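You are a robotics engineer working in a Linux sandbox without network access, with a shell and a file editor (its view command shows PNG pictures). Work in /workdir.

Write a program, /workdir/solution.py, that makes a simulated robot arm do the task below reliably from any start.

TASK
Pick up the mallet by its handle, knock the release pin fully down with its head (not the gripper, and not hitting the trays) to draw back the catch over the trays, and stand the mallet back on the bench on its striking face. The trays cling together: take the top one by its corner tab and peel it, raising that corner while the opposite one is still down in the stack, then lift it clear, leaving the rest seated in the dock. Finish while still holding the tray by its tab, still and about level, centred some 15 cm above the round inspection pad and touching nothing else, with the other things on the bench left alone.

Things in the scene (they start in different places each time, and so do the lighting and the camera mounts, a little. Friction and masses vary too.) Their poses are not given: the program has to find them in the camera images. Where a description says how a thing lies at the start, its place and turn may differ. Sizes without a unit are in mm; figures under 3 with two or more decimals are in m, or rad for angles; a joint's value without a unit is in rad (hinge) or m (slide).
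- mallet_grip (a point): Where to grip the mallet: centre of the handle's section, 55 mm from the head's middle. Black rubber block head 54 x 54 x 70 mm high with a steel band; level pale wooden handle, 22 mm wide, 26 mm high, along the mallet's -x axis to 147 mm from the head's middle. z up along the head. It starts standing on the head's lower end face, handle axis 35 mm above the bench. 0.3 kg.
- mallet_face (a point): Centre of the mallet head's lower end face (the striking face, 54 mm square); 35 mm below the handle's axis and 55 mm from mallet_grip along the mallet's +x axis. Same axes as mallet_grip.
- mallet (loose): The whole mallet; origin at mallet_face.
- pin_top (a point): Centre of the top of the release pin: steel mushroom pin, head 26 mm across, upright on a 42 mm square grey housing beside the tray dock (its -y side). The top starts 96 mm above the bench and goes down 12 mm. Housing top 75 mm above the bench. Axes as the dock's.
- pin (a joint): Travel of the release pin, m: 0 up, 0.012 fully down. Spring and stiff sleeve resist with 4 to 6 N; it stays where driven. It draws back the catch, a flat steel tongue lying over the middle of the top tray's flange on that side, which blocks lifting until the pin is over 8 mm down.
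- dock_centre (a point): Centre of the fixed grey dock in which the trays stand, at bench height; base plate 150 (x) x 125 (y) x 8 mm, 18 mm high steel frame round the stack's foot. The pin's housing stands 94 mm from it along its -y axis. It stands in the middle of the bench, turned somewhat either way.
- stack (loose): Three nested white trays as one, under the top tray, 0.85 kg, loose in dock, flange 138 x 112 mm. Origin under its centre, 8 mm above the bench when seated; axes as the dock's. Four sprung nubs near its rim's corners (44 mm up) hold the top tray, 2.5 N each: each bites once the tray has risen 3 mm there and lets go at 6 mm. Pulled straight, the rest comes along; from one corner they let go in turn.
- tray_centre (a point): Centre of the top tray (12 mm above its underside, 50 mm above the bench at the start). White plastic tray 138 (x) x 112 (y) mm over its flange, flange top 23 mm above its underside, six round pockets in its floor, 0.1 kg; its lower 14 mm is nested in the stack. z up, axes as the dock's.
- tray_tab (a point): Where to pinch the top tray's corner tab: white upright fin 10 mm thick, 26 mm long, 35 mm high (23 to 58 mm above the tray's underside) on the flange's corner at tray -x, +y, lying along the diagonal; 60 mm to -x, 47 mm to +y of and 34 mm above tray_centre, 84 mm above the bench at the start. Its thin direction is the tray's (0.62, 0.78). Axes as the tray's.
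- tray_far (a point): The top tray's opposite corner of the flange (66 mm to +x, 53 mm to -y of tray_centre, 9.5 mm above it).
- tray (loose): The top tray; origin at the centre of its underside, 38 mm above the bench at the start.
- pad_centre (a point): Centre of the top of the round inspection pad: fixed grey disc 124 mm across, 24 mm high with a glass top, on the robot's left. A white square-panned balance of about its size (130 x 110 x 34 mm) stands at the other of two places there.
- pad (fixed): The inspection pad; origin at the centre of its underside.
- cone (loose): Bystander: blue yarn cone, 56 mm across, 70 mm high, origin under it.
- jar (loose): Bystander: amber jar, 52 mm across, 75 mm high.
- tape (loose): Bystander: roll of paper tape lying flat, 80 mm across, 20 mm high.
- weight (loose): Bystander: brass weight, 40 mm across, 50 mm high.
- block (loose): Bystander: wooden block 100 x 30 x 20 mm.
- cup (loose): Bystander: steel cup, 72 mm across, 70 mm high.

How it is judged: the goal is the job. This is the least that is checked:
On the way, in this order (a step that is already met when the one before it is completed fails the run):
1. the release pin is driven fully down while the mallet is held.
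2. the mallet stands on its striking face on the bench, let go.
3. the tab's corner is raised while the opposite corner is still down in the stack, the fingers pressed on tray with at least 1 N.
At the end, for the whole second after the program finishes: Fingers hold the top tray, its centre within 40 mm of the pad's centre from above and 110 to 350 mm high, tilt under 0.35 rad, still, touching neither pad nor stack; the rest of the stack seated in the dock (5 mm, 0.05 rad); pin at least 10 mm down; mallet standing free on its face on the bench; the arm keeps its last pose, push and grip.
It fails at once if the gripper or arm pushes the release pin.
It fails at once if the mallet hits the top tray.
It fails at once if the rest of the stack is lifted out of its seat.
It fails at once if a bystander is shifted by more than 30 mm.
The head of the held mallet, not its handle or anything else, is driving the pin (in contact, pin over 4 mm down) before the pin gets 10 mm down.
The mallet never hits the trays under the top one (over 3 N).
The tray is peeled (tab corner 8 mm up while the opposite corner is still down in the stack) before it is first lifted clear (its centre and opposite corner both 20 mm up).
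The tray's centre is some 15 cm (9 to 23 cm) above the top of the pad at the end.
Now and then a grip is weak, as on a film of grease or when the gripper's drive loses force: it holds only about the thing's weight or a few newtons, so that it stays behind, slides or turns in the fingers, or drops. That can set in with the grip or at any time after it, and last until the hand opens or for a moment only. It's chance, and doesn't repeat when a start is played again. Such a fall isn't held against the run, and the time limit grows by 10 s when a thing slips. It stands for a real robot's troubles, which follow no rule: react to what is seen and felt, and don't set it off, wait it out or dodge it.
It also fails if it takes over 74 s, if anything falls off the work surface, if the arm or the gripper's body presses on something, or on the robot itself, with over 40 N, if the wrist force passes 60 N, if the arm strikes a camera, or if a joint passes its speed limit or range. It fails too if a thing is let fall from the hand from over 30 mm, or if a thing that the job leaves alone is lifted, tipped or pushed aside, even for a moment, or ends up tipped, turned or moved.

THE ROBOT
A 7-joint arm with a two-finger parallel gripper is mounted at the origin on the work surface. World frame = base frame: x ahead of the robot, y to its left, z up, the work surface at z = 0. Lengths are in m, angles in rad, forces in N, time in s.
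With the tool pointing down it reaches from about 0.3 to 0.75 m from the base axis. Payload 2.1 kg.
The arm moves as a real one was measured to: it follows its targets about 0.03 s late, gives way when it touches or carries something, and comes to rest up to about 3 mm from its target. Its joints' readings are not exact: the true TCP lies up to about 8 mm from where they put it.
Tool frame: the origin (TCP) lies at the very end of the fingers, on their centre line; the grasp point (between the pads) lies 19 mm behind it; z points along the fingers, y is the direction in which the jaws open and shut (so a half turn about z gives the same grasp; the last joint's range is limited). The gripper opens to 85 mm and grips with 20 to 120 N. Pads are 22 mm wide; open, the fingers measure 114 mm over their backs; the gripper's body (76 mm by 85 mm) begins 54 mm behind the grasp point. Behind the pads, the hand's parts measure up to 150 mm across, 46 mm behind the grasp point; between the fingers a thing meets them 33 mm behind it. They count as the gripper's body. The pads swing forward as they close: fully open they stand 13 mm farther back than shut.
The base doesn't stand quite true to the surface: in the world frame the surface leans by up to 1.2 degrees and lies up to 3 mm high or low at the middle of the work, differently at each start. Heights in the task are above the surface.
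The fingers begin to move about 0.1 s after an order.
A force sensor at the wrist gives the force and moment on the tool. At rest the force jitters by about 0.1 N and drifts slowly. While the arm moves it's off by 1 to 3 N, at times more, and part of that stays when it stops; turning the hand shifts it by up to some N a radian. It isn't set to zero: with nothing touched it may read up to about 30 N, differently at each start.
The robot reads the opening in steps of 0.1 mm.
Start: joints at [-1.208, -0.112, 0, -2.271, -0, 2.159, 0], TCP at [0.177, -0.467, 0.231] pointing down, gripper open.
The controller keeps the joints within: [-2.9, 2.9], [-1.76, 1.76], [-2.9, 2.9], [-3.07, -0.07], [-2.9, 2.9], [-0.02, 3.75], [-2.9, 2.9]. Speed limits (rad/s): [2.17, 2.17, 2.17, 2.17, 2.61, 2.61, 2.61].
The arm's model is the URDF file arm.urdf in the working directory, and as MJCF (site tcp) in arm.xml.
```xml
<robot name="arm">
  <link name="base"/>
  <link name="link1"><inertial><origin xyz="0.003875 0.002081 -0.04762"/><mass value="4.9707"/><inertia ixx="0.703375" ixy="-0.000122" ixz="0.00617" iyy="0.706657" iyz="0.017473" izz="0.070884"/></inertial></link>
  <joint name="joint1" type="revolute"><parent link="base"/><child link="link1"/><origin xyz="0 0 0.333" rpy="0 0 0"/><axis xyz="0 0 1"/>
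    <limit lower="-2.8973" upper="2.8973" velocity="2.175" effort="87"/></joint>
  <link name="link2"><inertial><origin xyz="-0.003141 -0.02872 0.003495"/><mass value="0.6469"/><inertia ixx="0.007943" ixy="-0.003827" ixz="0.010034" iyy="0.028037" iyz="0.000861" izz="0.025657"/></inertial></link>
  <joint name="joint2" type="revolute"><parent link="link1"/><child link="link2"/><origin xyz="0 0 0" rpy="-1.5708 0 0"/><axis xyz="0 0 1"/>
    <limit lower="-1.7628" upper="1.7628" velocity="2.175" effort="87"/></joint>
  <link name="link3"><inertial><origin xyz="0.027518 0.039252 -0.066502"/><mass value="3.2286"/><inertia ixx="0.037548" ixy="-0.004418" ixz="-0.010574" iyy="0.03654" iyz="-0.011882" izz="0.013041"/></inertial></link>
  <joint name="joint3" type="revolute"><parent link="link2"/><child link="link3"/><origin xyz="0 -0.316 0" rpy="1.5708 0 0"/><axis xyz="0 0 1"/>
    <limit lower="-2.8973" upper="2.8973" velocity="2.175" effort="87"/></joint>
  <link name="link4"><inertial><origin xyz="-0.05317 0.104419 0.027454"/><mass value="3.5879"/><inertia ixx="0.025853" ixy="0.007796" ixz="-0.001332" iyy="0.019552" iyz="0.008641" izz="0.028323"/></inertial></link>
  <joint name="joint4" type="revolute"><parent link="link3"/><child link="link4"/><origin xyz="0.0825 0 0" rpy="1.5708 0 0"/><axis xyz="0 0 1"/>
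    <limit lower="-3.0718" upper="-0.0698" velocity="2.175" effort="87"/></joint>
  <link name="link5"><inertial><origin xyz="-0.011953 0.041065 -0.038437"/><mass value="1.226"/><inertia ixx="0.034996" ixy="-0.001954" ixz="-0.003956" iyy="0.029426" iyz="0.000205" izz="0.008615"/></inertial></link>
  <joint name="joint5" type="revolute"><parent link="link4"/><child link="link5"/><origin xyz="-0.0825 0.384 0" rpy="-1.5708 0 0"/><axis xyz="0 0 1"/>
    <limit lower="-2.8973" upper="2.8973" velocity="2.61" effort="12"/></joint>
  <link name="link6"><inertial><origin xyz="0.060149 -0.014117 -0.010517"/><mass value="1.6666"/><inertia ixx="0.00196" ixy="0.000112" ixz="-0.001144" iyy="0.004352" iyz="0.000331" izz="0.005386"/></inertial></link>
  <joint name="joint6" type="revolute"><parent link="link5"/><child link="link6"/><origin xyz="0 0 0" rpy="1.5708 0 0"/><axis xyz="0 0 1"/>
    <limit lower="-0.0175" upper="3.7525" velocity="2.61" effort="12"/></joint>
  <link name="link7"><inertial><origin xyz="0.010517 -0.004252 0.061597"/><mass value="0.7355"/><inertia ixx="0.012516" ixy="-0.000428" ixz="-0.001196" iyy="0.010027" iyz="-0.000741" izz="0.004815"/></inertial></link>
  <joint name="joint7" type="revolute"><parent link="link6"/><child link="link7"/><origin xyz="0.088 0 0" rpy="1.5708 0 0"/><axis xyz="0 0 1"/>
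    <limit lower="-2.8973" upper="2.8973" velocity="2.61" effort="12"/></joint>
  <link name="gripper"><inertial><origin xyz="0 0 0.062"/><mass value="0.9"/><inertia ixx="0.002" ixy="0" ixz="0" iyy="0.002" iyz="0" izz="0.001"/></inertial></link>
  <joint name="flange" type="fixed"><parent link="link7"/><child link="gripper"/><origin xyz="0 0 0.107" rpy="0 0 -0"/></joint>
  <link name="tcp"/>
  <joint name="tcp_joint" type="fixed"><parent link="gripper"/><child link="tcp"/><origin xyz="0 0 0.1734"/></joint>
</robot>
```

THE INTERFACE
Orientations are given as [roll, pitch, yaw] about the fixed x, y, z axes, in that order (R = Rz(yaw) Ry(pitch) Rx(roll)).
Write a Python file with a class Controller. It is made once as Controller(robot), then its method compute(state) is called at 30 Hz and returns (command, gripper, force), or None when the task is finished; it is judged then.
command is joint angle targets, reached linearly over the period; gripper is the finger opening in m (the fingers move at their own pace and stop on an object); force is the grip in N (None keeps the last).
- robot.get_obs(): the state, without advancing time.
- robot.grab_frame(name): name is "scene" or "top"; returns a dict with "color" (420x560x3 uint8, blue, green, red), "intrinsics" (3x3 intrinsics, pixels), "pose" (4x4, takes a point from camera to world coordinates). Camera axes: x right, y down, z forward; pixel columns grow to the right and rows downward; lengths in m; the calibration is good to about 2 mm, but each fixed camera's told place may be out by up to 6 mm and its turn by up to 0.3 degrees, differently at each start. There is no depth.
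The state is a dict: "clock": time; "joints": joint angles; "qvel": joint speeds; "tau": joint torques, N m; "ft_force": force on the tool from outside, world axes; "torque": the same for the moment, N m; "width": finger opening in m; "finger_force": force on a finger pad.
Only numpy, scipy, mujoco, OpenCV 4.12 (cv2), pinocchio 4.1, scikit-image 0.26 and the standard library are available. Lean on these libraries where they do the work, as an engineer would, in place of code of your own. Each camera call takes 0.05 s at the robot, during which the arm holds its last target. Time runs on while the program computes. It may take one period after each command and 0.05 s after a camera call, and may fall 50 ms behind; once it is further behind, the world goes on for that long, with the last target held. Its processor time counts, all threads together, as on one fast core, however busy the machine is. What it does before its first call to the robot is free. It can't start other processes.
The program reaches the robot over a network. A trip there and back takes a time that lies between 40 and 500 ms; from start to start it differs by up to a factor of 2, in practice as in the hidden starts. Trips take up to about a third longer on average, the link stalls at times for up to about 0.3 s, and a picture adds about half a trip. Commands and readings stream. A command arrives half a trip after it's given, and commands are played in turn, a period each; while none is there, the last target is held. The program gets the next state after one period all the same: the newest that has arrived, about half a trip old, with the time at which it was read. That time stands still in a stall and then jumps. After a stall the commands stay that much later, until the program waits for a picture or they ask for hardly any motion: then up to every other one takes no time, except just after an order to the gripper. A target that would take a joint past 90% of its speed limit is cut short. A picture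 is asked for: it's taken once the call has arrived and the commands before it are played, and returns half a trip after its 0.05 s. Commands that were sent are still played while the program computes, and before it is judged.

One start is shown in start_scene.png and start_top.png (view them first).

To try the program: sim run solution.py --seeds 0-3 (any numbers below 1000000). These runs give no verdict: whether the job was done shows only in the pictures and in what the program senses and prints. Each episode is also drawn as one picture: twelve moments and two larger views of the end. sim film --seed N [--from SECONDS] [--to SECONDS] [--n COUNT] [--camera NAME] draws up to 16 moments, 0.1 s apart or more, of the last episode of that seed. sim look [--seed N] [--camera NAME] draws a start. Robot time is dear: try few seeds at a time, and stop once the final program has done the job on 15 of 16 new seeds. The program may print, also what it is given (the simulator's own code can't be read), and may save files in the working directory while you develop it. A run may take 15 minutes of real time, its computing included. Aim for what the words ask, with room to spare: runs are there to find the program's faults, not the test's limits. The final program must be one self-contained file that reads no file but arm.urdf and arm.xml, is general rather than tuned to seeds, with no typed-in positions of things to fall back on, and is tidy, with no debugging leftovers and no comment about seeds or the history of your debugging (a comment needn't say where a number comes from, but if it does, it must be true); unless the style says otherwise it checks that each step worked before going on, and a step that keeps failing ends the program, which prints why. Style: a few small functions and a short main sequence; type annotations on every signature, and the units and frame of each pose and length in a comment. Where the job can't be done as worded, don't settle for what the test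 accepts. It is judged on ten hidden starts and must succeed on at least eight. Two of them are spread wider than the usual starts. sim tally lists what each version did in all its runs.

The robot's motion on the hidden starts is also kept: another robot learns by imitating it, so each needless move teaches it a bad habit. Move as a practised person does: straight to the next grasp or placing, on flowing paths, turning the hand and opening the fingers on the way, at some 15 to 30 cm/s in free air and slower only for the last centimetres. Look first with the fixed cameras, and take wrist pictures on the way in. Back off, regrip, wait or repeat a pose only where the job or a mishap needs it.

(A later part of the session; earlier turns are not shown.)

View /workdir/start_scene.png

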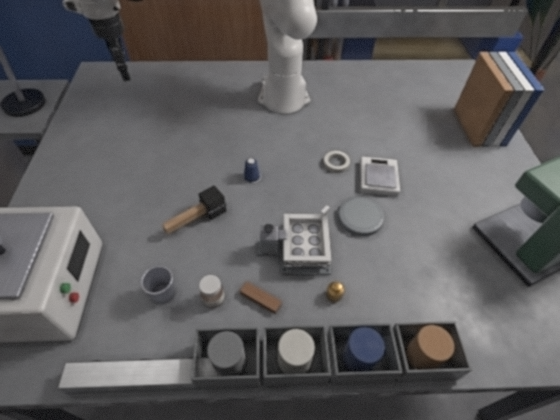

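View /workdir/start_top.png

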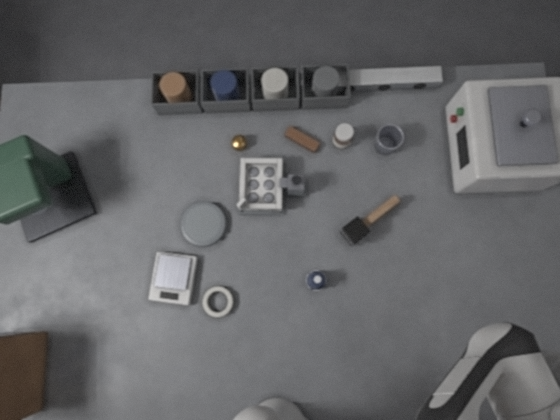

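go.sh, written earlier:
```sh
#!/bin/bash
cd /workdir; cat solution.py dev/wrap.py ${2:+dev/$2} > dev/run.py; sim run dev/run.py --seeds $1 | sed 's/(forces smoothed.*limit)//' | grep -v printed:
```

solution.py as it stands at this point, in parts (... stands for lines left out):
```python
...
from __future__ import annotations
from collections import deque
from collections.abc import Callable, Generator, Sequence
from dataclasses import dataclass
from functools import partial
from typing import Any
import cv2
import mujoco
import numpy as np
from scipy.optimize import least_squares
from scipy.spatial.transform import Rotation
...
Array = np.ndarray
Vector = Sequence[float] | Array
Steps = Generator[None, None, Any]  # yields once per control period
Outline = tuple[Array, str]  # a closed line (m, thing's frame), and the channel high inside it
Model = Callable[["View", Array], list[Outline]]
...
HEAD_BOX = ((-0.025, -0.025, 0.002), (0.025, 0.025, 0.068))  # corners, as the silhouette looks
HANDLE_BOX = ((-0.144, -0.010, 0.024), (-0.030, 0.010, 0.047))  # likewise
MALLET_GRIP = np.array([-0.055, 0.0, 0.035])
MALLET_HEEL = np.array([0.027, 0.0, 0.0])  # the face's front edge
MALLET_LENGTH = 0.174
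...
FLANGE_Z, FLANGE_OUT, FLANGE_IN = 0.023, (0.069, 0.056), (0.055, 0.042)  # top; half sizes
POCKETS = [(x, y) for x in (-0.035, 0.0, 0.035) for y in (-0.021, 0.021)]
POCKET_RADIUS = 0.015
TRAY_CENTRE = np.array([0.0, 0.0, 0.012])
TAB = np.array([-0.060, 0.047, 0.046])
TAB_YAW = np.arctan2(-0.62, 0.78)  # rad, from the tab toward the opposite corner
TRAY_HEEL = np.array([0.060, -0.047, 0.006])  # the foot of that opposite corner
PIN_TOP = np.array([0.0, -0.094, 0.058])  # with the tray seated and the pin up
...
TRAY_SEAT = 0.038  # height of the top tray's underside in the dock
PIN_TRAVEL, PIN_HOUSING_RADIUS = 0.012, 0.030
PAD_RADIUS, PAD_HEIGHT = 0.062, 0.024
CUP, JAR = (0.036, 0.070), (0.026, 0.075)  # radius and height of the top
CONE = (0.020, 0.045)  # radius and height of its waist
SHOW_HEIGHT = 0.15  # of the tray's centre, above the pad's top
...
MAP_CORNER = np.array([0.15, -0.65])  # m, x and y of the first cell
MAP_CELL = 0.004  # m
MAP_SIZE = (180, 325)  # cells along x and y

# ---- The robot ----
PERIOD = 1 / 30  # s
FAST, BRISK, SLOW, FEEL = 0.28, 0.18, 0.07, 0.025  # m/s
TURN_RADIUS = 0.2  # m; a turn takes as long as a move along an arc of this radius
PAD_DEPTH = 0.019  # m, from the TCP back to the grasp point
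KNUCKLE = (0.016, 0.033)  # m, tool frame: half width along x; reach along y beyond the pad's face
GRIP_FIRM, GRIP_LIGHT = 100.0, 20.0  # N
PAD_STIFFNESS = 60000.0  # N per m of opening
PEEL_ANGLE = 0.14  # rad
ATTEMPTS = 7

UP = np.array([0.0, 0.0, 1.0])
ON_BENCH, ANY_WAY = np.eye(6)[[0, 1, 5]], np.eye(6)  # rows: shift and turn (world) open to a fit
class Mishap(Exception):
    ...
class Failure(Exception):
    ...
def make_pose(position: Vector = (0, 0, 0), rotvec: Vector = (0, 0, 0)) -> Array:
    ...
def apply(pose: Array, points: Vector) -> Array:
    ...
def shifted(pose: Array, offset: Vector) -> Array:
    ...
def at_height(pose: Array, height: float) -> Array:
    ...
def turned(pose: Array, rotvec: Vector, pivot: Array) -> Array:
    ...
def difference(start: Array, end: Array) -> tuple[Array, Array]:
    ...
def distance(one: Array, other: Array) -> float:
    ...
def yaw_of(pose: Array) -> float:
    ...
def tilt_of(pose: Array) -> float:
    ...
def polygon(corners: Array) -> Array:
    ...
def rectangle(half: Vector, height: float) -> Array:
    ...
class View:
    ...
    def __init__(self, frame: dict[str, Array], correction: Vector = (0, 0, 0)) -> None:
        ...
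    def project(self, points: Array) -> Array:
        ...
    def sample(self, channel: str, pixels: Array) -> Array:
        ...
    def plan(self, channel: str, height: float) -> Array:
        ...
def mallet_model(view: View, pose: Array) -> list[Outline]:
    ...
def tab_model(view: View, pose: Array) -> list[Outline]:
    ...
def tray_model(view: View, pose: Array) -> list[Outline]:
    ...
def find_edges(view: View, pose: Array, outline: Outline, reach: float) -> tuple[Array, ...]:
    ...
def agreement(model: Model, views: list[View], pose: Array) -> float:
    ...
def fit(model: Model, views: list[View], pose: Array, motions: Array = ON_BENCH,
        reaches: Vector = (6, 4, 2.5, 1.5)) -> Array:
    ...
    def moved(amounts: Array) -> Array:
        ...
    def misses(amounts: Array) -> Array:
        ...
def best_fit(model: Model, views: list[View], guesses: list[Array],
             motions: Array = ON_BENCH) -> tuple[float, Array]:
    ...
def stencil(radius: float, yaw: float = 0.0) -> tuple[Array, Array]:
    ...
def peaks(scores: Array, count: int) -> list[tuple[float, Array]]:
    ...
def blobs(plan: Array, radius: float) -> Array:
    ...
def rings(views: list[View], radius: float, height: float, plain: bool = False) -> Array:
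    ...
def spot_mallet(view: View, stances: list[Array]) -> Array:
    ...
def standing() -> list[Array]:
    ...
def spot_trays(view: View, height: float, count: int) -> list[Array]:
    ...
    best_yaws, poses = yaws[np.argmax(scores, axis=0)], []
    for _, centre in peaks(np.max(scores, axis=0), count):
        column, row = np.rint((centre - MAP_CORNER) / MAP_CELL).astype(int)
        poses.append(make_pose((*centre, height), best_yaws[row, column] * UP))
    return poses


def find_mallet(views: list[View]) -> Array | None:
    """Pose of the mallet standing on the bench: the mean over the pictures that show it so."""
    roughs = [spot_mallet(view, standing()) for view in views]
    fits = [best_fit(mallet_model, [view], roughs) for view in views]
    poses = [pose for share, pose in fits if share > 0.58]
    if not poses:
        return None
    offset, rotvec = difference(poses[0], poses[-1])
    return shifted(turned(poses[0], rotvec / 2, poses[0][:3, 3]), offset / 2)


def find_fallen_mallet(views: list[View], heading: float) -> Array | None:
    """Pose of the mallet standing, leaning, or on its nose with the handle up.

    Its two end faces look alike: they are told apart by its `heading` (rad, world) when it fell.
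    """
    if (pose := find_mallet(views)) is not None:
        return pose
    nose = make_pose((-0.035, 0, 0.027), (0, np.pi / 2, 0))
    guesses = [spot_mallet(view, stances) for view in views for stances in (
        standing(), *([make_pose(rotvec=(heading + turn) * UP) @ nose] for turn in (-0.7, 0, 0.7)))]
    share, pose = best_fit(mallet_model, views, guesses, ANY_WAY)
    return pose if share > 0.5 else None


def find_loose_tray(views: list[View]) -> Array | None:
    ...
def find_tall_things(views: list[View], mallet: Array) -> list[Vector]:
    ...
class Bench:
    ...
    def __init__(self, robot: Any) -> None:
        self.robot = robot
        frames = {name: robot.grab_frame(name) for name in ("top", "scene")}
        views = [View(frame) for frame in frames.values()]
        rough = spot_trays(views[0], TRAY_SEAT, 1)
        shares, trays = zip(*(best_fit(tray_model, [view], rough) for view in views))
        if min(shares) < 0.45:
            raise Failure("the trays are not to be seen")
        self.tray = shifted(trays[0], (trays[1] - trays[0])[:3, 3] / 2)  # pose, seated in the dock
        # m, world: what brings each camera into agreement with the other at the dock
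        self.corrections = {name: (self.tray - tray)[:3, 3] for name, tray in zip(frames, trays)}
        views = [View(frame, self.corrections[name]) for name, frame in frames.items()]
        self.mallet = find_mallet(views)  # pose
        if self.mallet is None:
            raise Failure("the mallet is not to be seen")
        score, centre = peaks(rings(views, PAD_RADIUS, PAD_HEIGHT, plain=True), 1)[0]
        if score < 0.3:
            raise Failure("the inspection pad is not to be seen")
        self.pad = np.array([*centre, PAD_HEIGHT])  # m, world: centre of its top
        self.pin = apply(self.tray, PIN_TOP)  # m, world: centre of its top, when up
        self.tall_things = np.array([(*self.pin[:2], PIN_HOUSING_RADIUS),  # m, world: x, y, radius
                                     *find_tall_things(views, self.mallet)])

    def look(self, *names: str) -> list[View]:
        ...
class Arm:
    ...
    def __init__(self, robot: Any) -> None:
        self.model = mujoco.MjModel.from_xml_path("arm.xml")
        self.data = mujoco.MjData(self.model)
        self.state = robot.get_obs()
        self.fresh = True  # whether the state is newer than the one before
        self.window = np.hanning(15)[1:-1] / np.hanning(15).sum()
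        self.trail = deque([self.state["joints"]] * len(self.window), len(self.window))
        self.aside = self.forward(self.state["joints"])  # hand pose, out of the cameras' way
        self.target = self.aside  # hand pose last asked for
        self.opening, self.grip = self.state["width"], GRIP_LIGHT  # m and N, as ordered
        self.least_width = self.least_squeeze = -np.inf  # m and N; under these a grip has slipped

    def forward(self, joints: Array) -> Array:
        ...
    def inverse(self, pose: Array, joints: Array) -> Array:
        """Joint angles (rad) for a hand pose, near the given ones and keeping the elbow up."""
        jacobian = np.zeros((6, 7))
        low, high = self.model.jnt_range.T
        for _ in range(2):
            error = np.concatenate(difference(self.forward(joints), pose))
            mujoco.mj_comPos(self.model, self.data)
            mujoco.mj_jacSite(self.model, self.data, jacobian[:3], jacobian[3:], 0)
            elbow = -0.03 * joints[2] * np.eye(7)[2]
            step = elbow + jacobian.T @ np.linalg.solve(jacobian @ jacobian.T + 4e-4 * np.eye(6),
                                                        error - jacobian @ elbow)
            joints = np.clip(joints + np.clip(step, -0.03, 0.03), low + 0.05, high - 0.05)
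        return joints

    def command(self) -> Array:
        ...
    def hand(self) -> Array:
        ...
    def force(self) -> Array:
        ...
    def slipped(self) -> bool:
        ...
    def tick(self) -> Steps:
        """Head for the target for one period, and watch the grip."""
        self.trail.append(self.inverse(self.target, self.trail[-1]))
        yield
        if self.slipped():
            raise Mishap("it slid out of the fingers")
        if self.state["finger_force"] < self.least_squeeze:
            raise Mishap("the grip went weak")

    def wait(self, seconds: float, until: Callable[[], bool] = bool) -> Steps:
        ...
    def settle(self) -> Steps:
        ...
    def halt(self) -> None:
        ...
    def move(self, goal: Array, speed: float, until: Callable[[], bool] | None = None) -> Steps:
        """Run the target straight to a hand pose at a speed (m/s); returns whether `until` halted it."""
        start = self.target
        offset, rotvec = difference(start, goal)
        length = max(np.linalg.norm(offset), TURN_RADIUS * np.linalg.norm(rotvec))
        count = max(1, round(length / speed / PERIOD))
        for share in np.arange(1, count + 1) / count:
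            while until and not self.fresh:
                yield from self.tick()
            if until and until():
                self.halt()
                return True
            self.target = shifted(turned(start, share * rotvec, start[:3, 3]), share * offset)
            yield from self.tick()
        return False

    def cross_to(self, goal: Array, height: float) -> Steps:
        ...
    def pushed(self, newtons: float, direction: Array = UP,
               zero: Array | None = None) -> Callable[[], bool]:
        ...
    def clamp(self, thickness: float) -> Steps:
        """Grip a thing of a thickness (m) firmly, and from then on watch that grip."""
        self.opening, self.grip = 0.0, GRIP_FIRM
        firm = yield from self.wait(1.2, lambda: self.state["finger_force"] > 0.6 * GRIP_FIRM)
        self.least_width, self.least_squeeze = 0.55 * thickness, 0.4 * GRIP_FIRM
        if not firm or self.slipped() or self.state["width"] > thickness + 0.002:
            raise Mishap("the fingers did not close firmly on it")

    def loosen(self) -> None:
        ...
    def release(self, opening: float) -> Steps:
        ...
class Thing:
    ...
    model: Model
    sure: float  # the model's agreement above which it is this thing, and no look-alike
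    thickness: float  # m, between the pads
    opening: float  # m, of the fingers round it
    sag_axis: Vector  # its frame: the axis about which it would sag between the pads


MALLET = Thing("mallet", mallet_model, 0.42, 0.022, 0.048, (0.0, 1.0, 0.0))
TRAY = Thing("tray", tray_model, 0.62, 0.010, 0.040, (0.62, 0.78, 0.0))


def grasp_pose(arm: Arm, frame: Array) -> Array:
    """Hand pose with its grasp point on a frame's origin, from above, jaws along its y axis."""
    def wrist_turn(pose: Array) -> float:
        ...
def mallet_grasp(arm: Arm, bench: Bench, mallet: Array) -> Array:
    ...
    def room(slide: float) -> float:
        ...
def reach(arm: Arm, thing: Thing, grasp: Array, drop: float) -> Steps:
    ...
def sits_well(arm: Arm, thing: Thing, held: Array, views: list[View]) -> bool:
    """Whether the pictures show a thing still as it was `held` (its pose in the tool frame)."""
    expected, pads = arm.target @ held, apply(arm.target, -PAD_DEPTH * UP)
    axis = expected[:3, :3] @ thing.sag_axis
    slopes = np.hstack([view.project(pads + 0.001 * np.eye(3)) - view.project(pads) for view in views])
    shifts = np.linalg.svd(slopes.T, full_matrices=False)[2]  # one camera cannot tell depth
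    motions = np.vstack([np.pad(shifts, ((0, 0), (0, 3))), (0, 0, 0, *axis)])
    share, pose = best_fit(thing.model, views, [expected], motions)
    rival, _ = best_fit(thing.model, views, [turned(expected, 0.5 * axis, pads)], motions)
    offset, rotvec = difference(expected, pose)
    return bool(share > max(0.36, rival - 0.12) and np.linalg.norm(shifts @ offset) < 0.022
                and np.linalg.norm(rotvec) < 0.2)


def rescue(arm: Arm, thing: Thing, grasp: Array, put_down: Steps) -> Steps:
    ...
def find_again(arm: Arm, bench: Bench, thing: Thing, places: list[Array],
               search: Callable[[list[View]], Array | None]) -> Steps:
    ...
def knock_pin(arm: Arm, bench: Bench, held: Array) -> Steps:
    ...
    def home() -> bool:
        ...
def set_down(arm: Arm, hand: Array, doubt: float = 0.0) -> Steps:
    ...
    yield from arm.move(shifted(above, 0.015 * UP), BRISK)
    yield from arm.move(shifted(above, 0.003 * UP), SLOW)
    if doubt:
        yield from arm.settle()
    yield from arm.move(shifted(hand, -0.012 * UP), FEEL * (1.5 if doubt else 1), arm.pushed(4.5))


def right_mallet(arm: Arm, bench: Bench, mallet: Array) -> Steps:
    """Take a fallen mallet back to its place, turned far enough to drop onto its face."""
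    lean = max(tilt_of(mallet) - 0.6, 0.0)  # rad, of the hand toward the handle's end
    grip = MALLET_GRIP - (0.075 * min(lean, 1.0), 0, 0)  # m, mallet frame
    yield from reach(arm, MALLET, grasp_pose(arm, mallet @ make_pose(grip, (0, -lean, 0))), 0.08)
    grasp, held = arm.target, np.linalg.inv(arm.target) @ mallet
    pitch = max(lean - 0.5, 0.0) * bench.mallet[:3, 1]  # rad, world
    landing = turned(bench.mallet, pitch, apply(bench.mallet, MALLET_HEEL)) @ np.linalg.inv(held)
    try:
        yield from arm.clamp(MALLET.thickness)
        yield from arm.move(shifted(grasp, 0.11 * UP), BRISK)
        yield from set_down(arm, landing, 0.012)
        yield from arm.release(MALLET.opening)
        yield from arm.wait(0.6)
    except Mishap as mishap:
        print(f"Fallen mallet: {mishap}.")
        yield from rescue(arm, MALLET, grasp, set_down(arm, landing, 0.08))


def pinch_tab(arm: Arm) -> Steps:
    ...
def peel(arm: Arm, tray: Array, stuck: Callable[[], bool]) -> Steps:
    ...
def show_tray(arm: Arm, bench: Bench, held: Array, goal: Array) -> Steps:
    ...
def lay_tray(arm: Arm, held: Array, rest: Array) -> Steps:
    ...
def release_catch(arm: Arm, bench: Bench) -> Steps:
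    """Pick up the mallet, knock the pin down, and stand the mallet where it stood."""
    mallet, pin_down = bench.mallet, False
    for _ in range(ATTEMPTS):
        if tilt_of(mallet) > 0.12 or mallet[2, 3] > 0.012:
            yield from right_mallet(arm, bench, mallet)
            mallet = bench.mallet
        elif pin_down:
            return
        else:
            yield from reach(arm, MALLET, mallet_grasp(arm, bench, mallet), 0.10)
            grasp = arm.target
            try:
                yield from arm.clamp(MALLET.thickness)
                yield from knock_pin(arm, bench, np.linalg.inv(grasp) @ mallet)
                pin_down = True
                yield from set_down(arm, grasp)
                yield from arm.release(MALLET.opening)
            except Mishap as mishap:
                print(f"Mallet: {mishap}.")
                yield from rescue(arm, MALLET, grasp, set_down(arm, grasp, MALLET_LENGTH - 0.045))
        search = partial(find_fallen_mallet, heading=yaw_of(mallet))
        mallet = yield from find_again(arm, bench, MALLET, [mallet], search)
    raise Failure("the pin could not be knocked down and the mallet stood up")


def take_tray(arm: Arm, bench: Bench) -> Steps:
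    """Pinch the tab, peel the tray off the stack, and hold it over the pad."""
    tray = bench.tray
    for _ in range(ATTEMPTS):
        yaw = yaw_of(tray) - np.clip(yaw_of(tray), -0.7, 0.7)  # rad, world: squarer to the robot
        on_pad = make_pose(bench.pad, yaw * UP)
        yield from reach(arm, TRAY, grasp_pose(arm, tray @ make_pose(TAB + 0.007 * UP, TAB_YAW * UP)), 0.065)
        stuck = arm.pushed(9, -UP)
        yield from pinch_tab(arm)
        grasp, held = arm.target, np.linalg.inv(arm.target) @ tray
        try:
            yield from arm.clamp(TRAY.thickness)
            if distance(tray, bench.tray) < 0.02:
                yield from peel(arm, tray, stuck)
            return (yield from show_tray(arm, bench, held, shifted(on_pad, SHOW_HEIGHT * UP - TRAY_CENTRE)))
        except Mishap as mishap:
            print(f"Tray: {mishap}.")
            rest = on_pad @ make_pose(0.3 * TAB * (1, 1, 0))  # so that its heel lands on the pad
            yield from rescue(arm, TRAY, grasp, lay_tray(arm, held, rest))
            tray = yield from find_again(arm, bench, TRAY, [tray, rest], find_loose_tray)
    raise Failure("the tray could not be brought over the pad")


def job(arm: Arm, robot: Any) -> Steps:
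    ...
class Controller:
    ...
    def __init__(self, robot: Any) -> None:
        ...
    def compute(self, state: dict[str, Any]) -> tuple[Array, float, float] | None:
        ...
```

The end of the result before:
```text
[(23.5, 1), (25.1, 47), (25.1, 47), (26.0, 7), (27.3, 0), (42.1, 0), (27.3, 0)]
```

```bash
cd /workdir; python - <<'E'
exec(open('dev/ed.py').read())
rep('''        if not firm or self.slipped() or self.state["width"] > thickness + 0.002:
            raise Mishap("the fingers did not close firmly on it")
''','''        if not firm or self.slipped():
            raise Mishap("the fingers did not close firmly on it")
        if self.state["width"] > thickness + 0.001:
            raise Mishap("it is too thick between the pads, as if on its side or askew")
''')
save()
E
cd dev; cat > injN.py <<'E'

_kp=knock_pin; _n=[0]
def knock_pin(arm,bench,held):
    _n[0]+=1
    if _n[0]>1: return (yield from _kp(arm,bench,held))
    m=shifted(bench.mallet,(0.0,0.02,0)); m=turned(m,0.3*UP,m[:3,3])
    yield from arm.move(shifted(arm.target,.1*UP),BRISK)
    land=turned(m,1.0*m[:3,1],apply(m,MALLET_HEEL))@np.linalg.inv(held)
    yield from arm.move(shifted(land,.05*UP),FAST); yield from arm.move(shifted(land,.015*UP),SLOW); yield from arm.settle()
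    yield from arm.move(shifted(land,-.012*UP),FEEL,arm.pushed(4)); yield from arm.release(.07); yield from arm.wait(.3)
    yield from arm.move(shifted(arm.target,-.12*arm.target[:3,2]+.08*UP),BRISK); yield from arm.move(at_height(bench.mallet@np.linalg.inv(held),.25),FAST); yield from arm.settle()
    arm.least_width=1; raise Mishap('injected nose')
E
./go.sh 9,16,18 injN.py; . mk.sh; mk injB.py show_tray 0.6 99 0.00997 False;  sed -i 's/s.t0+.6/s.t0+99/' injB.py; ./go.sh 7,10 injB.py
```

```text
seed 9: ran (38.89 s, 0.71 s of it while the program computed)
  peaks : {'wrist_N': 15.89, 'joint_speed': 0.92}
    Mallet: injected nose.
      again mallet 10.9 [-7.1 48.9 29. ] [-1.549 -0.289  0.259] share 0.68
      again mallet 17.9 [-2.2 -3.7  0. ] [0.    0.    0.002] share 0.66
      see mallet 24.2 True | 0.62 d2 r0.02 | 0.28 d21 r0.18
      again mallet 28.4 [-1.   0.4  0. ] [ 0.     0.    -0.015] share 0.52
      see tray 36.5 True | 0.55 d8 r0.04 | 0.26 d41 r0.61
    Done: the tray is held level over the pad.
    /workdir/dev/data/log_441523120.pkl
seed 16: stopped at 5.01 s: the arm or the gripper's body pressed on something with over 40 N (gripper body on mallet_c0) (5.01 s, 0.27 s of it while the program computed)
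  peaks : {'wrist_N': 53.81, 'joint_speed': 0.95}
seed 18: ran (46.83 s, 0.66 s of it while the program computed)
  peaks : {'wrist_N': 19.12, 'joint_speed': 0.78}
    Mallet: injected nose.
      again mallet 11.6 [-0.9 43.1 26. ] [-1.569 -0.107  0.222] share 0.62
      again mallet 18.8 [ 0.8 -2.2  0. ] [0.    0.    0.011] share 0.69
    Mallet: the grip went weak.
      again mallet 28.7 [-0.3 -2.3  0. ] [ 0.     0.    -0.003] share 0.59
      see mallet 31.9 True | 0.59 d5 r0.00 | 0.56 d19 r0.00
      again mallet 35.9 [0.3 0.8 0. ] [0.    0.    0.005] share 0.57
      see tray 44.2 True | 0.79 d3 r0.01 | 0.41 d22 r0.38
    Done: the tray is held level over the pad.
    /workdir/dev/data/log_466259063.pkl
seed 9 drawn, picture: /workdir/pics/film_56_9.png
seed 16 drawn, picture: /workdir/pics/film_56_16.png
seed 18 drawn, picture: /workdir/pics/film_56_18.png
3 run
seed 7: ran (35.98 s, 0.42 s of it while the program computed)
  peaks : {'wrist_N': 12.24, 'joint_speed': 0.52}
      see mallet 5.7 True | 0.61 d2 r0.02 | 0.30 d22 r0.21
      again mallet 9.4 [-3.5  1.2  0. ] [0.    0.    0.014] share 0.66
    Tray: the fingers did not close firmly on it.
      again tray 16.1 [-2.  -0.5  0. ] [0.    0.    0.021] share 0.83
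      inject at 19.96
      see tray 21.1 False | 0.40 d32 r0.41 | 0.45 d58 r0.47
    Tray: it does not stay level in the fingers.
      again tray 28.8 [-88.1 154.4 -22.1] [ 0.286 -0.014  0.049] share 0.51
      see tray 33.5 True | 0.78 d5 r0.01 | 0.40 d38 r0.11
    Done: the tray is held level over the pad.
    /workdir/dev/data/log_548864716.pkl
seed 10: ran (32.63 s, 0.51 s of it while the program computed)
  peaks : {'wrist_N': 12.04, 'joint_speed': 0.39}
      see mallet 5.5 True | 0.56 d4 r0.01 | 0.50 d16 r0.03
      again mallet 9.2 [-0.1  0.2  0. ] [0.    0.    0.016] share 0.55
      inject at 16.12
      see tray 17.8 False | 0.20 d6 r0.01 | 0.17 d42 r0.55
    Tray: it does not stay level in the fingers.
      again tray 25.5 [-374.5  359.9  -16.7] [-0.248 -0.031  0.704] share 0.51
      see tray 30.4 True | 0.65 d3 r0.02 | 0.48 d10 r0.20
    Done: the tray is held level over the pad.
    /workdir/dev/data/log_534087315.pkl
seed 7 drawn, picture: /workdir/pics/film_58_7.png
seed 10 drawn, picture: /workdir/pics/film_58_10.png
2 run
```

```bash
cd /workdir/dev; python - <<'E'
import pickle,numpy as np
lim=np.array([2.17]*4+[2.61]*3)
for n in (441523120,466259063,481112427):
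    L=pickle.load(open(f'data/log_{n}.pkl','rb'))[0];o=[];
    for l in L:
        r=abs(l['qvel'])/lim
        if not o or o[-1][0]!=l['tag']: o.append([l['tag'],round(l['clock'],1),0,0])
        if r.max()>o[-1][2]: o[-1][2:]=round(float(r.max()),2),int(r.argmax())+1
    print([x for x in o if x[2]>.4])
E
python plot.py data/log_466259063.pkl 11 33 z.png; cd ..; sim film --seed 9 --from 11.5 --to 19 --n 16;  sim film --seed 7 --from 21.5 --to 29 --n 16; sim film --seed 10 --from 18 --to 25.5 --n 16
```

View /workdir/dev/z.png

View /workdir/pics/part_4_9.png

View /workdir/pics/part_5_7.png

```text
[['knock_pin', 3.7, 0.83, 1], ['settle', 5.5, 0.64, 7], ['knock_pin', 7.2, 0.74, 7], ['settle', 9.2, 0.79, 4], ['release', 9.6, 0.46, 4], ['reach', 10.9, 0.78, 4], ['set_down', 14.5, 0.82, 4], ['reach', 17.9, 0.92, 4]]
[['knock_pin', 4.2, 0.78, 1], ['settle', 6.0, 0.74, 7], ['knock_pin', 7.7, 0.5, 7], ['settle', 9.7, 0.71, 7], ['release', 10.1, 0.7, 7], ['rescue', 10.4, 0.44, 5], ['reach', 11.6, 0.65, 4], ['set_down', 15.4, 0.73, 4], ['reach', 18.8, 0.61, 4]]
[['knock_pin', 3.9, 0.46, 4], ['settle', 5.3, 0.52, 4], ['lay_down', 5.7, 0.6, 4], ['knock_pin', 9.5, 0.49, 4], ['settle', 11.0, 0.54, 4], ['knock_pin', 11.3, 0.54, 4], ['lay_down', 13.6, 0.62, 4]]
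picture: /workdir/pics/part_4_9.png
picture: /workdir/pics/part_5_7.png
picture: /workdir/pics/part_6_10.png
```

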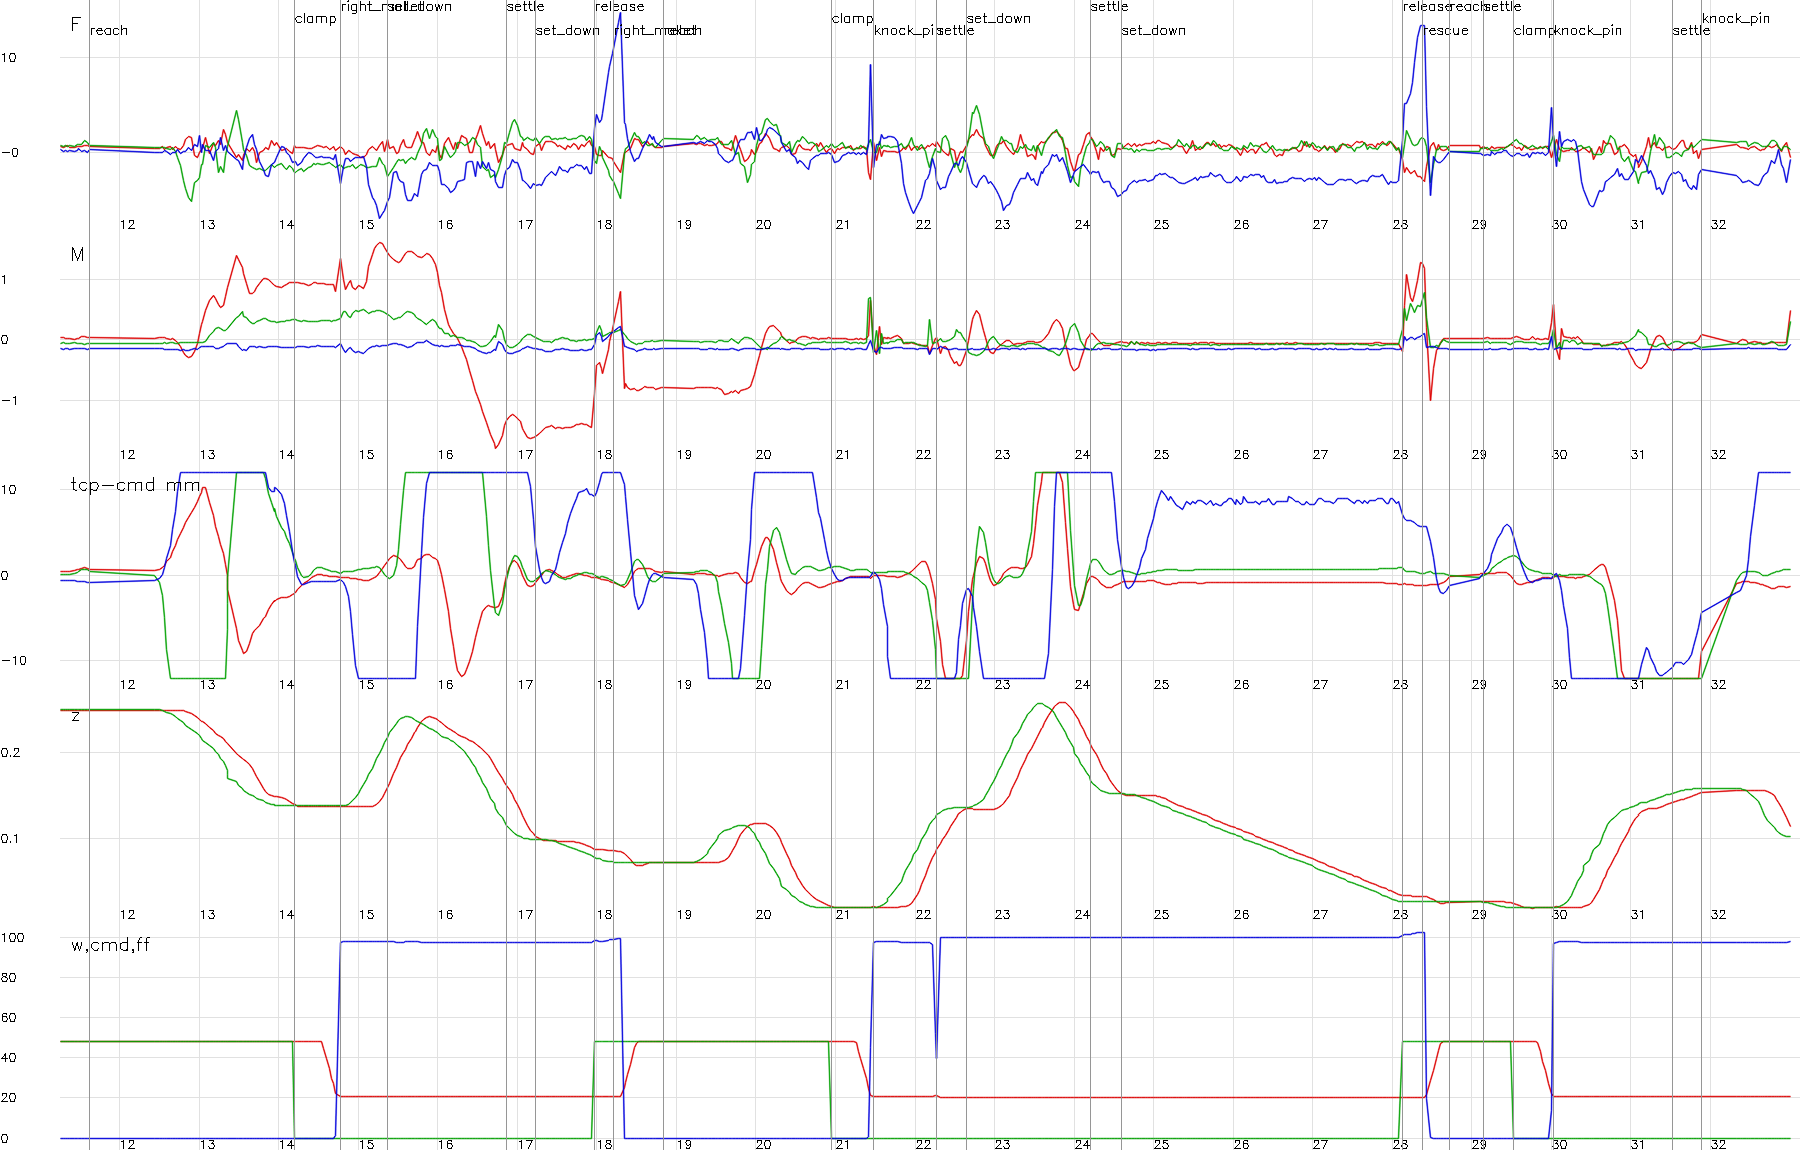

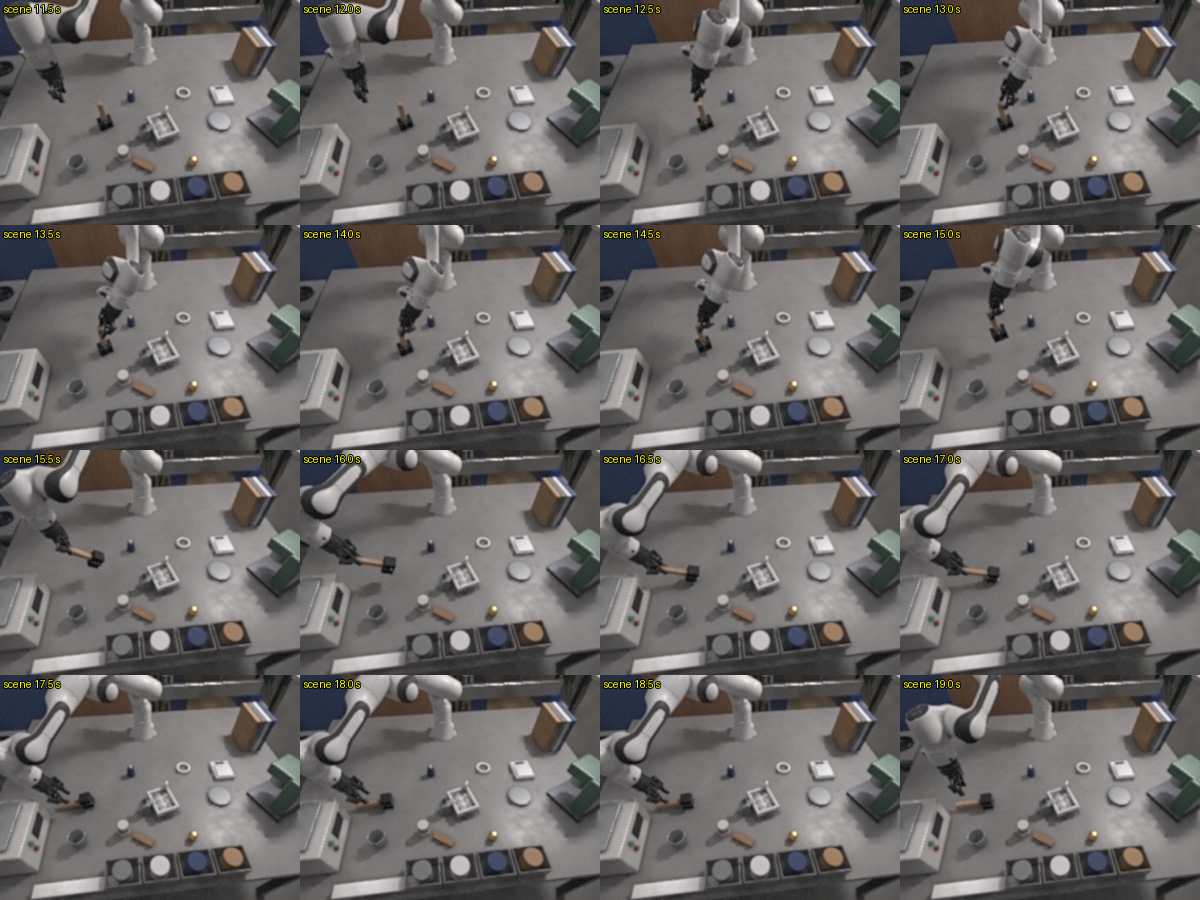

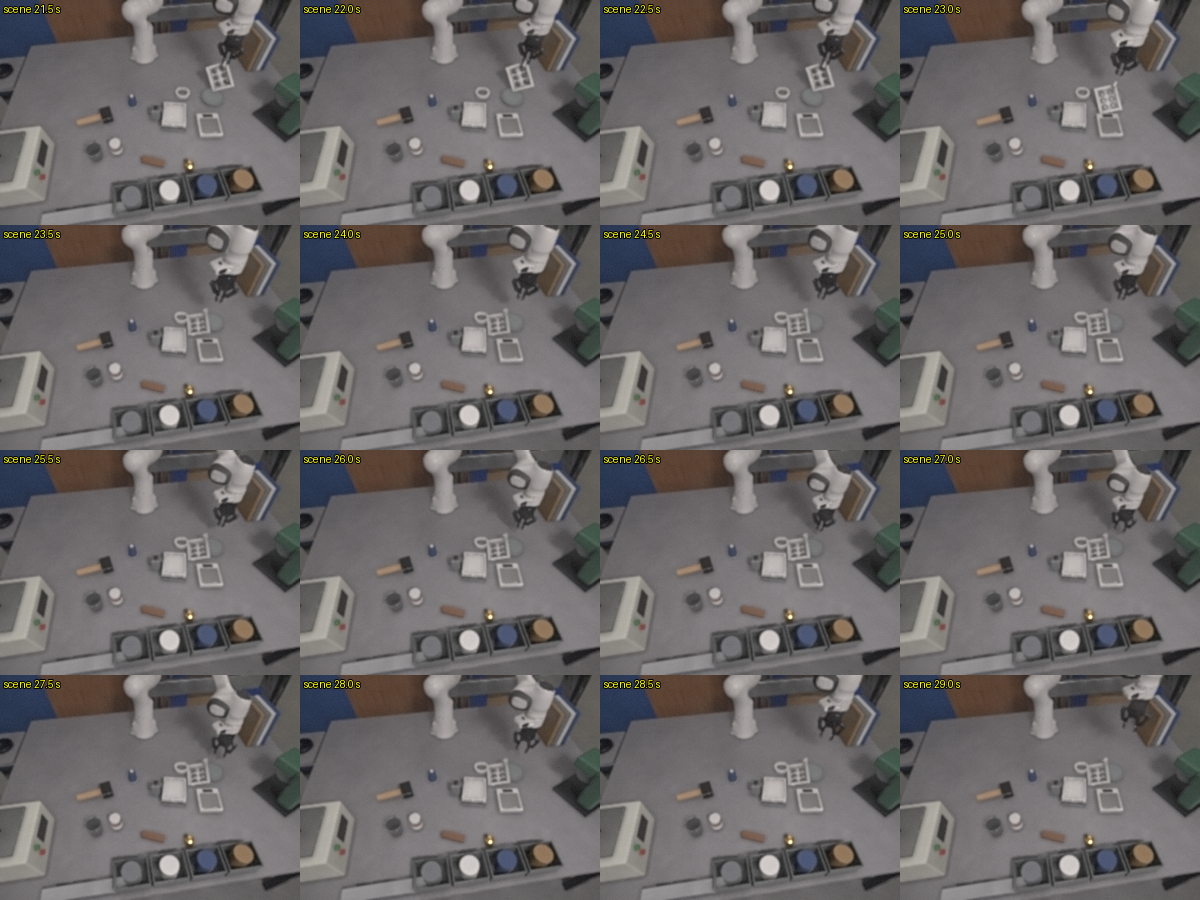

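```bash
cd /workdir; python - <<'E'
exec(open('dev/ed.py').read())
rep('''TURN_RADIUS = 0.2  # m; a turn takes as long as a move along an arc of this radius
''','''TURN_RADIUS, TILT_RADIUS = 0.2, 0.3  # m; turning or tilting the hand is timed as an arc this big
JOINT_STEP = 0.05  # rad per period, at most
''')
rep('''        length = max(np.linalg.norm(offset), TURN_RADIUS * np.linalg.norm(rotvec))
''','''        length = max(np.linalg.norm(offset), TURN_RADIUS * abs(rotvec[2]))
        if speed >= BRISK:
            length += TILT_RADIUS * np.linalg.norm(rotvec[:2])
''')
rep('''            joints = np.clip(joints + np.clip(step, -0.03, 0.03), low + 0.05, high - 0.05)
''','''            step /= max(1.0, 2 * np.abs(step).max() / JOINT_STEP)
            joints = np.clip(joints + step, low + 0.05, high - 0.05)
''')
rep('''under these a grip has slipped
''','''under these a grip has slipped
        self.weak_periods = 0
''')
rep('''        if self.state["finger_force"] < self.least_squeeze:
''','''        weak = self.state["finger_force"] < self.least_squeeze
        self.weak_periods = self.weak_periods + 1 if weak else 0
        if self.weak_periods > 2:
''')
rep('''def find_mallet(views: list[View]) -> Array | None:
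    """Pose of the mallet standing on the bench: the mean over the pictures that show it so."""''','''def find_mallet(views: list[View], sure: float) -> Array | None:
    """Pose of the standing mallet: the mean over the pictures that agree with it by over `sure`."""''')
rep('''    poses = [pose for share, pose in fits if share > 0.58]
''','''    sure = max(sure, max(share for share, _ in fits) - 0.15)
    poses = [pose for share, pose in fits if share > sure]
''')
rep('find_mallet(views))','find_mallet(views, 0.58))');rep('find_mallet(views)  #','find_mallet(views, 0.45)  #')
rep('max(0.36, rival','max(0.31, rival');rep('mallet_model, 0.42','mallet_model, 0.40');rep('arm.pushed(9, -UP)','arm.pushed(7.5, -UP)')
rep('tilt_of(mallet) - 0.6','tilt_of(mallet) - 0.65');rep('max(lean - 0.5, 0.0)','max(lean - 0.37, 0.0)')
rep('''def right_mallet(''','''def return_mallet(arm: Arm, bench: Bench, held: Array, hand: Array) -> Steps:
    """Take the mallet (`held`: tool frame) to a hand pose, allowing for it to hang lower by now."""
    as_held = sits_well(arm, MALLET, held, bench.look("scene"))
    yield from set_down(arm, hand, 0.015 if as_held else MALLET_LENGTH - 0.045)


def right_mallet(''')
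rep('''            grasp = arm.target
''','''            grasp, held = arm.target, np.linalg.inv(arm.target) @ mallet  # held: tool frame
''')
rep('bench, np.linalg.inv(grasp) @ mallet)','bench, held)')
rep('set_down(arm, grasp, MALLET_LENGTH - 0.045)','return_mallet(arm, bench, held, grasp)')
rep('set_down(arm, landing, 0.08)','return_mallet(arm, bench, held, landing)')
save()
E
cd dev; . mk.sh; mk injA.py knock_pin 0.0 99 0.0221 True; ./go.sh 19 injA.py; mk injB.py peel 0.0 99 0.0102 True; sed -i 's/s.t0+.6/s.t0+1.4/' injB.py; ./go.sh 20 injB.py;  mk injC.py show_tray 0.7 0.2 0.01 True; ./go.sh 21,22 injC.py
cat > injP.py <<'E'

_peel=peel
def peel(arm,tray,stuck):
    g=_peel(arm,tray,stuck);z0=arm.target[2,3];k=0
    for _ in g:
        yield
        if arm.forward(arm.command())[2,3]-z0>(.012,.022,9)[k]:
            k+=1;V=_B[0].look('scene');exp=arm.forward(arm.command())@np.linalg.inv(_G[0])@tray;ax=tray[:3,:3]@TRAY.sag_axis
            M=np.array([(0,0,1,0,0,0),(0,1,0,0,0,0),(0,0,0,*ax)]);q,p=_bf(tray_model,V,[tray,exp],M)
            print('  peel share %.2f'%q,'tab corner/far corner rise mm',((apply(p,[(-.066,.053,.0215),(.066,-.053,.0215)])-apply(tray,[(-.066,.053,.0215),(.066,-.053,.0215)]))[:,2]*1e3).round(1))
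_B=[];_G=[];_tt=take_tray;_pt=pinch_tab
def take_tray(arm,bench): _B.append(bench); return (yield from _tt(arm,bench))
def pinch_tab(arm):
    yield from _pt(arm); _G[:]=[arm.target]
E
./go.sh 23 injP.py
```

```text
seed 19: ran (21.79 s, 0.24 s of it while the program computed)
  peaks : {'wrist_N': 18.47, 'joint_speed': 0.39}
      inject at 4.28
      see mallet 6.1 True | 0.70 d3 r0.02 | 0.65 d23 r0.03
      again mallet 10.4 [-4.6  4.7  0. ] [0.    0.    0.001] share 0.62
      see tray 19.1 True | 0.84 d2 r0.00 | 0.44 d18 r0.10
    Done: the tray is held level over the pad.
    /workdir/dev/data/log_691733972.pkl
seed 19 drawn, picture: /workdir/pics/film_59_19.png
1 run
seed 20: ran (25.82 s, 0.34 s of it while the program computed)
  peaks : {'wrist_N': 17.97, 'joint_speed': 0.58}
      see mallet 6.1 True | 0.67 d8 r0.03 | 0.34 d29 r0.23
      again mallet 10.3 [-6.   1.9  0. ] [ 0.    0.   -0.03] share 0.60
      inject at 15.05
    Tray: it slid out of the fingers.
      again tray 17.4 [ 1.3 -0.9  0. ] [0.    0.    0.008] share 0.94
      see tray 23.2 True | 0.65 d3 r0.01 | 0.57 d34 r0.05
    Done: the tray is held level over the pad.
    /workdir/dev/data/log_750828957.pkl
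seed 20 drawn, picture: /workdir/pics/film_60_20.png
1 run
seed 21: ran (30.52 s, 0.53 s of it while the program computed)
  peaks : {'wrist_N': 22.3, 'joint_speed': 0.48}
      see mallet 5.3 True | 0.64 d7 r0.04 | 0.29 d38 r0.47
      again mallet 9.1 [-4.2  1.6  0. ] [ 0.     0.    -0.042] share 0.56
      inject at 15.82
      see tray 17.3 False | 0.54 d30 r0.46 | 0.76 d68 r0.70
    Tray: it does not stay level in the fingers.
      again tray 23.5 [139.6 336.5 -17.9] [0.035 0.012 0.604] share 0.44
      see tray 28.1 True | 0.78 d1 r0.01 | 0.49 d21 r0.05
    Done: the tray is held level over the pad.
    /workdir/dev/data/log_820868852.pkl
seed 22: ran (30.7 s, 0.53 s of it while the program computed)
  peaks : {'wrist_N': 19.86, 'joint_speed': 0.36}
      see mallet 5.8 True | 0.61 d4 r0.07 | 0.30 d27 r0.34
      again mallet 10.6 [-7.8  5.6  0. ] [ 0.     0.    -0.012] share 0.58
      inject at 17.54
    Tray: it slid out of the fingers.
      again tray 19.6 [-90.8  94.9 -37.8] [ 0.002  0.007 -0.294] share 0.37
    Tray: it slid out of the fingers.
      again tray 24.3 [1.5 1.5 0. ] [0.    0.    0.009] share 0.87
      see tray 28.4 True | 0.79 d6 r0.02 | 0.60 d37 r0.04
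    Done: the tray is held level over the pad.
    /workdir/dev/data/log_831856931.pkl
seed 21 drawn, picture: /workdir/pics/film_62_21.png
seed 22 drawn, picture: /workdir/pics/film_62_22.png
2 run
seed 23: ran (20.4 s, 0.25 s of it while the program computed)
  peaks : {'wrist_N': 15.47, 'joint_speed': 0.39}
      see mallet 5.4 True | 0.60 d6 r0.07 | 0.35 d25 r0.32
      again mallet 9.2 [-8.5  5.3  0. ] [ 0.     0.    -0.004] share 0.57
      peel share 0.85 tab corner/far corner rise mm [ 8.5 -1.9]
      peel share 0.87 tab corner/far corner rise mm [19.9 -2.5]
      see tray 18.2 True | 0.79 d4 r0.01 | 0.55 d29 r0.05
    Done: the tray is held level over the pad.
    /workdir/dev/data/log_879636714.pkl
seed 23 drawn, picture: /workdir/pics/film_63_23.png
1 run
```

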